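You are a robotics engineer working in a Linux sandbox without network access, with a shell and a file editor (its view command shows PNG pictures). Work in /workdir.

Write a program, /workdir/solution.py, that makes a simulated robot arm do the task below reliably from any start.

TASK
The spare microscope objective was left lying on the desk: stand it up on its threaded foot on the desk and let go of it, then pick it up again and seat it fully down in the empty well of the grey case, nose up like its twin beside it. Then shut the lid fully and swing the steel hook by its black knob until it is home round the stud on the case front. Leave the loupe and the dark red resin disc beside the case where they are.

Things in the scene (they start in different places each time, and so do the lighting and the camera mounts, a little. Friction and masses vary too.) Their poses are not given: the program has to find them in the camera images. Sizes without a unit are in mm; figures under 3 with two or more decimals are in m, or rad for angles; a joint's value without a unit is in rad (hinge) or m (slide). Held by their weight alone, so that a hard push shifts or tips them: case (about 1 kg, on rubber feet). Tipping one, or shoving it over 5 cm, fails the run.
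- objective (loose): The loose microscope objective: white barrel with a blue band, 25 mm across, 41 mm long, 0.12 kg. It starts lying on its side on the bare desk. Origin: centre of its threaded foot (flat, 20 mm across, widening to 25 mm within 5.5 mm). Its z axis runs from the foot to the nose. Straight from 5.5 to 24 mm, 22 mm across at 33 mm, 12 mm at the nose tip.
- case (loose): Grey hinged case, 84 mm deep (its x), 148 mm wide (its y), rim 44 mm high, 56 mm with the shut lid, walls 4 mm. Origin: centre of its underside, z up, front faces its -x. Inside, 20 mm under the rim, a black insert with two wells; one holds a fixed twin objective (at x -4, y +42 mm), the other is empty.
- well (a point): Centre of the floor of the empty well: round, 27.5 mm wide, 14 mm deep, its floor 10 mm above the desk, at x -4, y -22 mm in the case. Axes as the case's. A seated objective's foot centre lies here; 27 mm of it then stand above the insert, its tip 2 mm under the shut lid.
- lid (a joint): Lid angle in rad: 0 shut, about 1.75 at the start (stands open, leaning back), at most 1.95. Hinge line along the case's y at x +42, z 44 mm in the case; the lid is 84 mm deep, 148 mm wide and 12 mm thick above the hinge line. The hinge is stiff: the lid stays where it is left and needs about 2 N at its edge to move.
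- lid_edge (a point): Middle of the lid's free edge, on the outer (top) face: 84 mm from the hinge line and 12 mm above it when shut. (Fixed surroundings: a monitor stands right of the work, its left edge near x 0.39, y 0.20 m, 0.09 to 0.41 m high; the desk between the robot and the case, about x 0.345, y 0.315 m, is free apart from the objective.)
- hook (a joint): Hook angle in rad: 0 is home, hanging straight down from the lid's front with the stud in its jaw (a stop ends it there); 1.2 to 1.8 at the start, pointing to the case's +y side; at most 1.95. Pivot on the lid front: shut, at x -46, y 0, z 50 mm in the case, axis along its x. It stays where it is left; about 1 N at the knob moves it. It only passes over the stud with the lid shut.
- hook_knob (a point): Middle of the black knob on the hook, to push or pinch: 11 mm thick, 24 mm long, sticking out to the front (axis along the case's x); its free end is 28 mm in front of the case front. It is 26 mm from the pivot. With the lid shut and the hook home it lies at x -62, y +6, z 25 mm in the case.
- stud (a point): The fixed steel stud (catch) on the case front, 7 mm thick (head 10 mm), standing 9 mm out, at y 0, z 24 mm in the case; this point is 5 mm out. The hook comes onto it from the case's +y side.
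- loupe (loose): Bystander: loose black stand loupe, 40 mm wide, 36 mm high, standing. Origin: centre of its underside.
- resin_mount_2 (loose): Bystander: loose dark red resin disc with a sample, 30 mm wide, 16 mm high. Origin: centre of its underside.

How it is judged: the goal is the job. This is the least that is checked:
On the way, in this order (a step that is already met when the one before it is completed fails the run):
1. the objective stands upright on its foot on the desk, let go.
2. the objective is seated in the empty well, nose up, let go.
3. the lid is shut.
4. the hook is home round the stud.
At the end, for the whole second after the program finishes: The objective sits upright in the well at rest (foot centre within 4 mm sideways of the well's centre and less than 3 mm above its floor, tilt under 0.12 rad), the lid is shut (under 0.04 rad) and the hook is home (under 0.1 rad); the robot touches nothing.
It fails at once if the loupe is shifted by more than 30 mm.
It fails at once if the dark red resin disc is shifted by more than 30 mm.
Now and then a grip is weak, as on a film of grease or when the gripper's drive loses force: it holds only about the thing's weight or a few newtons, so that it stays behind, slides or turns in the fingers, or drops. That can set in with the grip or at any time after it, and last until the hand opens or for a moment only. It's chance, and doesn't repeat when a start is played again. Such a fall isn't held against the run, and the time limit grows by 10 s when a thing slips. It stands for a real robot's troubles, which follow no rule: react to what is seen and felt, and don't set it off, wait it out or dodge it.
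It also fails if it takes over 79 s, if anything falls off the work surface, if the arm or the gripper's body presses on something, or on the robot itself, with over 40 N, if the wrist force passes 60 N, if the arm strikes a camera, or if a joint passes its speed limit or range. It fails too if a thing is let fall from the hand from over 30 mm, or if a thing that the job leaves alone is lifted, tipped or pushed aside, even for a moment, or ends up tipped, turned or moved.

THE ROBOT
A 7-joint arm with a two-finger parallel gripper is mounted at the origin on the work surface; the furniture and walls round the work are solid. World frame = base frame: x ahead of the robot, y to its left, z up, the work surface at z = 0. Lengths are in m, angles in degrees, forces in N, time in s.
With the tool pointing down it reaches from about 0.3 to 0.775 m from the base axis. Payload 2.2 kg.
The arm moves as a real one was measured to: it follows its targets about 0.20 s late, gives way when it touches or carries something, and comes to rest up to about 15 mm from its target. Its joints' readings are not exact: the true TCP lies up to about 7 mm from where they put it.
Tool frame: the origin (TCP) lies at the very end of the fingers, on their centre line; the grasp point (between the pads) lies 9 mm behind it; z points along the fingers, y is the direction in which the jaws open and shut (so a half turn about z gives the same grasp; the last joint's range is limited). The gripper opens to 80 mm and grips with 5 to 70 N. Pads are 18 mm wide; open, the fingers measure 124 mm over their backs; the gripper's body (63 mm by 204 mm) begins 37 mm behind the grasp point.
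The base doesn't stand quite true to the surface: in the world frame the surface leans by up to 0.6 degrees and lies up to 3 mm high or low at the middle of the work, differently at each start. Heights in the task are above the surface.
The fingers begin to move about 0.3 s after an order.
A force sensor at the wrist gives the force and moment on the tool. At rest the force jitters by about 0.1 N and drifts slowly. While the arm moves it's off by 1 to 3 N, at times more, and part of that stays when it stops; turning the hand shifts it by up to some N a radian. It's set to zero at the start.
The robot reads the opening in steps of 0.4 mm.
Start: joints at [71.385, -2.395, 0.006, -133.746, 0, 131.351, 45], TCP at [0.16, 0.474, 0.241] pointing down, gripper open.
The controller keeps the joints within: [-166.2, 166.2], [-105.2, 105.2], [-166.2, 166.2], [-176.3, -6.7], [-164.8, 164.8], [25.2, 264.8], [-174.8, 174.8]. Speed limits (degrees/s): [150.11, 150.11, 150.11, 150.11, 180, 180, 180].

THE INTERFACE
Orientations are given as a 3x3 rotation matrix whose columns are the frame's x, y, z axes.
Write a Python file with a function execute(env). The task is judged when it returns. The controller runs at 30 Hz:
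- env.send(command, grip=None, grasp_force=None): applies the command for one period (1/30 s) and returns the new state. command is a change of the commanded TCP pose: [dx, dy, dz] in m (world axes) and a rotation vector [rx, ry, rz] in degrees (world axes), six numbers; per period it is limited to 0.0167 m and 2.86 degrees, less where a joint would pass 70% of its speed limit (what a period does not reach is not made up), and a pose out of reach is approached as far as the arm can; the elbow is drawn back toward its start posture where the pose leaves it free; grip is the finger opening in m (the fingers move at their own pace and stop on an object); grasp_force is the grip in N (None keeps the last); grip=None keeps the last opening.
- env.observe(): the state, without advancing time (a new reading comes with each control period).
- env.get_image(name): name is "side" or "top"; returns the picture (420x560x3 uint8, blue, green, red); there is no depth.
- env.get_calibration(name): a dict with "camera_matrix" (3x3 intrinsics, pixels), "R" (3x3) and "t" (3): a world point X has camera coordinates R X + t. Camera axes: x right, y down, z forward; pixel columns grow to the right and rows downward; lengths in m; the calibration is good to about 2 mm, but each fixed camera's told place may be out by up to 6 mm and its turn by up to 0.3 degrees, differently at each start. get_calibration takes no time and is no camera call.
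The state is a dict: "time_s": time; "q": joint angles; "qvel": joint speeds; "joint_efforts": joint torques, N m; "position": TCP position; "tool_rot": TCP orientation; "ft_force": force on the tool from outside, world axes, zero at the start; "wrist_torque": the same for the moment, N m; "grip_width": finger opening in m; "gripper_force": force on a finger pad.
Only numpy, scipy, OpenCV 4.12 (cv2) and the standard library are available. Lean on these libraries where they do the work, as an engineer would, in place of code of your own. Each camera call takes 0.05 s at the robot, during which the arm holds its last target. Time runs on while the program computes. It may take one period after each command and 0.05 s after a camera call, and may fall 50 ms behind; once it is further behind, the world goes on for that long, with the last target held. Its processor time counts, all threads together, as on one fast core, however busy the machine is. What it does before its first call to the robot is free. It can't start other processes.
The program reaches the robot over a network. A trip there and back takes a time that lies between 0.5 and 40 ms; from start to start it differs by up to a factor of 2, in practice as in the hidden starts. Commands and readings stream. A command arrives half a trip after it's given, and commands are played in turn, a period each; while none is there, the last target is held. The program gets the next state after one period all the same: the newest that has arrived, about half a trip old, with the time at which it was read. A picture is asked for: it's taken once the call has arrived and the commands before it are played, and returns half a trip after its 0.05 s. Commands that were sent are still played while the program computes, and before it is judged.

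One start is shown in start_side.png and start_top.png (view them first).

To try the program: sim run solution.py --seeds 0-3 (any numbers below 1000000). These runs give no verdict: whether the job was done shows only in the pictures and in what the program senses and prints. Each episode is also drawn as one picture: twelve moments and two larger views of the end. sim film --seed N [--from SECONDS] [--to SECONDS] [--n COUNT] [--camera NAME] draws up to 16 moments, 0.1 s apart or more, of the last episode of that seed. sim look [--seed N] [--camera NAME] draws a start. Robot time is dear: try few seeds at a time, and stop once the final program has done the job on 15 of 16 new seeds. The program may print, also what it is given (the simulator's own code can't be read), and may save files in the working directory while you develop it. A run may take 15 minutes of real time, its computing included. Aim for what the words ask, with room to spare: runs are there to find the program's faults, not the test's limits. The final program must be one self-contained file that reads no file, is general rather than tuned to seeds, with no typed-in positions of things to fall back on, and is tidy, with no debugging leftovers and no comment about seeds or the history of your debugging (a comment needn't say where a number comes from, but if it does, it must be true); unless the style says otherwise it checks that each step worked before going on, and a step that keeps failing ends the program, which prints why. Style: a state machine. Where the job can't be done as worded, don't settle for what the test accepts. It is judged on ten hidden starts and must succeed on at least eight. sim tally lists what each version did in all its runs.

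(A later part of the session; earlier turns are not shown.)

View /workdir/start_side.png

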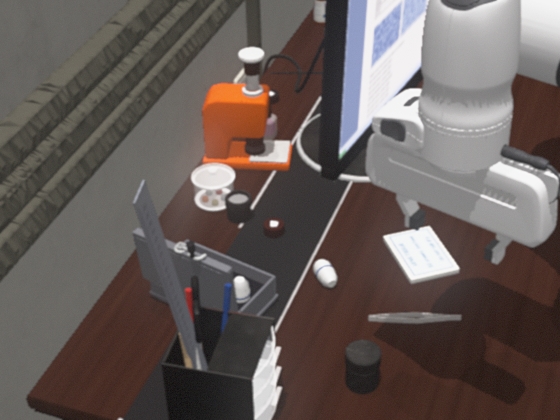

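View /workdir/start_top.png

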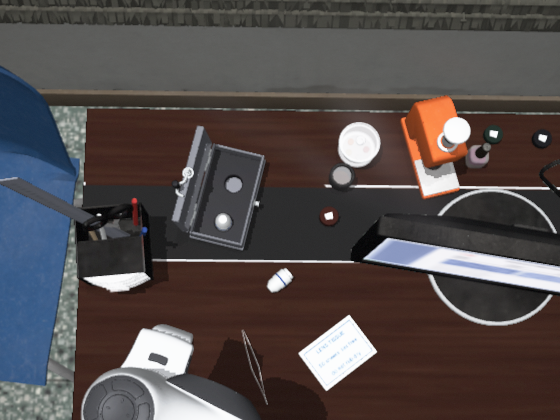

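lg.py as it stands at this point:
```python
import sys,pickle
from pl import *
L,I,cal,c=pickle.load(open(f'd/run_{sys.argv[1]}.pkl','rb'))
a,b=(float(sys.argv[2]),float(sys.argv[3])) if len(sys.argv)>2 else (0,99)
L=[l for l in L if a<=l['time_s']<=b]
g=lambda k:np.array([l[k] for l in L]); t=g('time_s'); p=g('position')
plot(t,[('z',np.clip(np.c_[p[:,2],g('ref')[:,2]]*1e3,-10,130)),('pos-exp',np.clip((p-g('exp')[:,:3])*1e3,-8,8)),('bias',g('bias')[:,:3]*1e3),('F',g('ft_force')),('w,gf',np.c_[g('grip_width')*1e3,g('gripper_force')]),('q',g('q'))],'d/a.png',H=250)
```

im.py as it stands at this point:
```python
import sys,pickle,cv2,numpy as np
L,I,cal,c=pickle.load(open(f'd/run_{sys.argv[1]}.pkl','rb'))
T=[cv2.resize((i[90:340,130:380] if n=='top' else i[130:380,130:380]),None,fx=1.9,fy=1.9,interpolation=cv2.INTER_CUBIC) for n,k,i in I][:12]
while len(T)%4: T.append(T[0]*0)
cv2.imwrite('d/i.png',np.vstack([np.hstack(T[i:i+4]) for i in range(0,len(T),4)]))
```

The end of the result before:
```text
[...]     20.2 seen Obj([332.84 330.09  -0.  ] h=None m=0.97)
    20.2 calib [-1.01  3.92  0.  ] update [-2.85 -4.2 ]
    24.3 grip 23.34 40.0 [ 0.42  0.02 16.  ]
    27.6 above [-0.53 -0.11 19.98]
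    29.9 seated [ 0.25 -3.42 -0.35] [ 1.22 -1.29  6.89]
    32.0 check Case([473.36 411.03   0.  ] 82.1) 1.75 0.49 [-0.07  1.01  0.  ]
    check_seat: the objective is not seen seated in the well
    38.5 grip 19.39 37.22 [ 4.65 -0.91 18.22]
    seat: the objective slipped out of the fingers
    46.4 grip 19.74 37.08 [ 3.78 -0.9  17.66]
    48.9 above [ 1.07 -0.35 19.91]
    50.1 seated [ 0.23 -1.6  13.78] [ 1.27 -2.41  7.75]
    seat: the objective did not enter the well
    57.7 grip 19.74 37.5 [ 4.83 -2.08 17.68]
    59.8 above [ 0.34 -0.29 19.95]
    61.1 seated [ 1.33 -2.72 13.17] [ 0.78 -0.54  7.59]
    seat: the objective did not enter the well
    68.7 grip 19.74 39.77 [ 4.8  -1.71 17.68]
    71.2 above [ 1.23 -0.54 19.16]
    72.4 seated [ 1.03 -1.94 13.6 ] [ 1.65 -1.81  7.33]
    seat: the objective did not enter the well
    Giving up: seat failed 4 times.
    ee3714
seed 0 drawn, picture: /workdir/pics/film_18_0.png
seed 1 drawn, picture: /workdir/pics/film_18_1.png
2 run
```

```bash
cd /workdir; python3 lg.py ee3714 0 33; python3 im.py 65124f; cp d/i.png d/i0.png; python3 im.py ee3714; python3 - <<'E'
import pickle,numpy as np
np.set_printoptions(suppress=True,linewidth=200,precision=1)
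for h in ('65124f','ee3714'):
    L,I,cal,(o,y)=pickle.load(open(f'd/run_{h}.pkl','rb')); A=np.array([[np.cos(y),-np.sin(y),0],[np.sin(y),np.cos(y),0],[0,0,1]])
    W=[l for l in L if 27.7<l['time_s']<30.2]; p0=W[0]['ref'][:3]*[1,1,0]
    for l in W[::3]: print(round(l['time_s'],2),(l['position']-p0)@A*1e3,(l['ref'][:3]-p0)@A*1e3,l['ft_force']@A,l['wrist_torque']@A*100,l['tool_rot'][:,2]@A*57)
E
```

View /workdir/d/a.png

View /workdir/d/i.png

View /workdir/d/i0.png

```text
27.71 [-0.4 -1.4 51.5] [ 0.   0.  51.1] [-0.1 -1.  -0.1] [-25.2   5.8   0.1] [  0.1  -0.1 -57. ]
27.81 [-0.3 -1.4 51.4] [ 0.   0.  51.1] [-0.1 -1.3 -0.2] [-26.    7.6   0.3] [  0.1  -0.1 -57. ]
27.91 [-0.3 -1.4 51.4] [ 0.   0.  51.1] [-0.2 -1.2 -0.2] [-25.7   7.7   0.3] [  0.1  -0.1 -57. ]
28.01 [-0.3 -1.4 51.4] [ 0.   0.  50.3] [-0.3 -1.2 -0.2] [-25.9   7.9   0.1] [  0.1  -0.1 -57. ]
28.11 [-0.2 -1.4 51.1] [ 0.   0.  48.8] [-0.4 -2.   0.6] [-44.9  11.5   1.2] [  0.   -0.1 -57. ]
28.21 [ 0.  -1.8 50.4] [ 0.   0.  47.3] [-0.3 -2.1  0.8] [-48.9  16.6   0.8] [  0.1  -0.1 -57. ]
28.31 [ 0.1 -2.3 49.5] [ 0.   0.  45.8] [-0.6 -2.5  1.1] [-56.1  18.1   1.1] [  0.1  -0.1 -57. ]
28.41 [-0.1 -2.5 47.7] [-0.  -0.  44.3] [-0.4 -2.8 -0.3] [-64.    7.8   1.4] [  0.1  -0.2 -57. ]
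28.51 [-0.2 -2.6 45.1] [-0.  -0.1 42.8] [-0.3 -2.9 -0.5] [-66.1   3.    0.6] [  0.1  -0.2 -57. ]
28.61 [-0.1 -2.7 42.6] [-0.  -0.3 41.3] [-0.  -3.2 -0.8] [-68.6   3.3   0.9] [  0.1  -0.2 -57. ]
28.71 [ 0.2 -2.8 40.9] [ 0.  -0.4 39.8] [-0.8 -2.   3.6] [-34.4  28.3   1. ] [  0.1  -0.2 -57. ]
28.81 [ 0.4 -2.8 41. ] [-0.  -0.5 38.3] [-1.3 -2.5  2.2] [-51.8  38.    1.9] [  0.2  -0.2 -57. ]
28.91 [ 0.4 -2.8 40.9] [-0.1 -0.6 36.8] [-1.3 -2.5  2.9] [-50.9  37.9   1.6] [  0.2  -0.2 -57. ]
29.01 [ 0.4 -2.8 40.9] [-0.2 -0.7 35.3] [-1.2 -2.7  3.8] [-53.2  39.4   2.2] [  0.2  -0.1 -57. ]
29.11 [ 0.4 -2.8 40.8] [-0.2 -0.8 33.8] [-1.4 -2.7  4.7] [-55.   38.8   2. ] [  0.2  -0.1 -57. ]
29.21 [ 0.4 -2.8 40.8] [-0.3 -0.9 32.3] [-1.5 -2.6  5.8] [-48.8  41.4   2.4] [  0.2  -0.1 -57. ]
29.31 [ 0.4 -2.8 40.7] [-0.4 -1.  30.8] [-1.8 -2.2  7.2] [-42.8  49.4   2.3] [  0.2  -0.1 -57. ]
29.41 [ 0.3 -2.8 40.7] [ 0.3 -2.8 40.7] [-1.9 -1.4  8.7] [-19.6  47.5   0.7] [  0.2  -0.1 -57. ]
29.51 [ 0.5 -2.9 40.8] [ 0.3 -2.8 40.7] [-2.1 -0.5  7.6] [-3.6 60.1  1.1] [  0.2  -0.2 -57. ]
29.61 [ 0.5 -2.9 40.9] [ 0.3 -2.8 40.7] [-0.9 -1.8  4.6] [-36.8  31.    1.2] [  0.1  -0.2 -57. ]
29.71 [ 0.4 -2.8 40.9] [ 0.3 -2.8 40.7] [-0.5 -2.6  3.3] [-52.7  19.7   1.1] [  0.   -0.2 -57. ]
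29.81 [ 0.4 -1.5 40. ] [ 0.3 -2.8 40.7] [ 0.5 -0.1  0.5] [-2.4 -0.  -0.3] [ -0.1   0.1 -57. ]
29.91 [ 0.3  1.1 37.1] [ 0.3 -2.8 40.7] [ 0.5 -0.2 -0.3] [ 0.2 -1.4 -0.9] [ -0.2   0.4 -57. ]
30.01 [-0.2  2.3 35. ] [ 0.3 -2.8 42.4] [ 0.2 -0.  -0.4] [ 0.   0.3 -0.2] [ -0.4   0.5 -57. ]
30.11 [-0.1  2.  35.6] [ 0.3 -2.8 50.1] [-0.1 -0.  -0.4] [-2.  -0.8 -0.2] [ -0.3   0.5 -57. ]
27.71 [-0.1  0.4 49.3] [ 0.   0.  48.5] [ 0.4 -0.3 -1.2] [-1.5  1.2  0.3] [  0.   0. -57.]
27.81 [-0.1  0.4 48.9] [ 0.  0. 47.] [ 0.3 -0.  -0.8] [-0.9  0.8 -0. ] [  0.   0. -57.]
27.91 [-0.2  0.3 47.5] [ 0.   0.  45.5] [ 0.3 -0.3 -1.2] [-2.   0.5  0. ] [  0.   0. -57.]
28.01 [-0.3  0.2 45.8] [ 0.  0. 44.] [ 0.3 -0.5 -1. ] [-1.8  0.5 -0.1] [ -0.   0. -57.]
28.11 [-0.3  0.2 44.1] [ 0.   0.  42.5] [ 0.5 -0.5 -1. ] [-1.7  0.4 -0.3] [ -0.   0. -57.]
28.21 [-0.2  0.1 42.8] [ 0.  0. 41.] [0.1 0.1 2. ] [15.8 12.4 -0.5] [ -0.   0. -57.]
28.31 [ 0.1 -0.3 42.8] [ 0.   0.  39.5] [ 0.3 -0.4 -0.1] [-1.5  4.1 -0.5] [  0.  -0. -57.]
28.41 [ 0.4 -0.5 42.3] [ 0.  0. 38.] [-0.2 -0.4  1.4] [ 4.  10.6  0.7] [  0.1  -0.1 -57. ]
28.51 [ 0.5 -1.  41.7] [ 0.   0.  36.5] [-0.2 -1.8  0.4] [-25.4  14.    0.2] [  0.1  -0.1 -57. ]
28.61 [-0.1 -1.8 39.8] [-0.  -0.1 35. ] [-0.5 -2.1  0.5] [-39.9  15.4   1. ] [  0.1  -0.2 -57. ]
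28.71 [-0.1 -2.8 37.9] [-0.1 -0.2 33.5] [-0.3 -2.3  0.6] [-47.   13.9   0.9] [  0.2  -0.3 -57. ]
28.81 [-0.2 -3.4 35.7] [-0.2 -0.4 32. ] [ 0.3 -2.5 -0.5] [-42.8   3.5  -0.9] [  0.2  -0.3 -57. ]
28.91 [-0.2 -3.4 32.9] [-0.2 -0.5 30.5] [ 0.1 -2.8 -0.6] [-54.9   5.6   0.3] [  0.2  -0.3 -57. ]
29.01 [-0.1 -3.4 30.3] [-0.2 -0.8 29. ] [ 0.3 -2.9 -0.5] [-53.8   8.8  -0.7] [  0.2  -0.2 -57. ]
29.11 [ 0.3 -3.5 29.1] [-0.2 -1.  27.5] [-0.7 -2.6  0. ] [-50.1  34.4   1.5] [  0.3  -0.1 -57. ]
29.21 [ 0.3 -3.5 29.1] [-0.3 -1.1 26. ] [-0.6 -1.9  1.9] [-29.6  28.    1. ] [  0.3  -0.1 -57. ]
29.31 [ 0.2 -3.5 29. ] [-0.3 -1.2 24.5] [-0.1 -0.9  2.9] [-10.7  13.3  -1. ] [  0.2  -0.2 -57. ]
29.41 [ 0.2 -3.5 29. ] [-0.3 -1.2 23. ] [ 0.1 -1.   3.7] [-12.4  14.6  -0.7] [  0.2  -0.3 -57. ]
29.51 [ 0.2 -3.5 28.9] [-0.3 -1.2 21.5] [-0.1 -1.   4.8] [-10.2  17.4  -1.2] [  0.2  -0.3 -57. ]
29.61 [ 0.2 -3.5 28.9] [-0.3 -1.2 20.7] [-0.6 -1.   6.1] [-9.6 26.3 -0.2] [  0.2  -0.3 -57. ]
29.71 [ 0.2 -3.5 28.9] [-0.4 -1.2 20.7] [-0.8 -1.4  5.9] [-16.8  32.6  -0. ] [  0.2  -0.3 -57. ]
29.81 [ 0.2 -3.4 28.9] [-0.4 -1.2 20.7] [-1.  -1.4  6.6] [-18.7  37.   -0.3] [  0.2  -0.3 -57. ]
29.91 [ 0.2 -3.4 28.9] [-0.5 -1.2 20.7] [-1.1 -1.5  7.3] [-18.6  38.7   0.1] [  0.2  -0.3 -57. ]
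30.01 [ 0.2 -3.4 28.8] [-0.5 -1.2 20.7] [-1.3 -1.4  9. ] [-16.7  44.7  -0.4] [  0.2  -0.3 -57. ]
30.11 [ 0.2 -3.4 28.8] [-0.5 -1.2 20.7] [-1.4 -1.3  9.2] [-17.3  44.4  -0.7] [  0.2  -0.3 -57. ]
```

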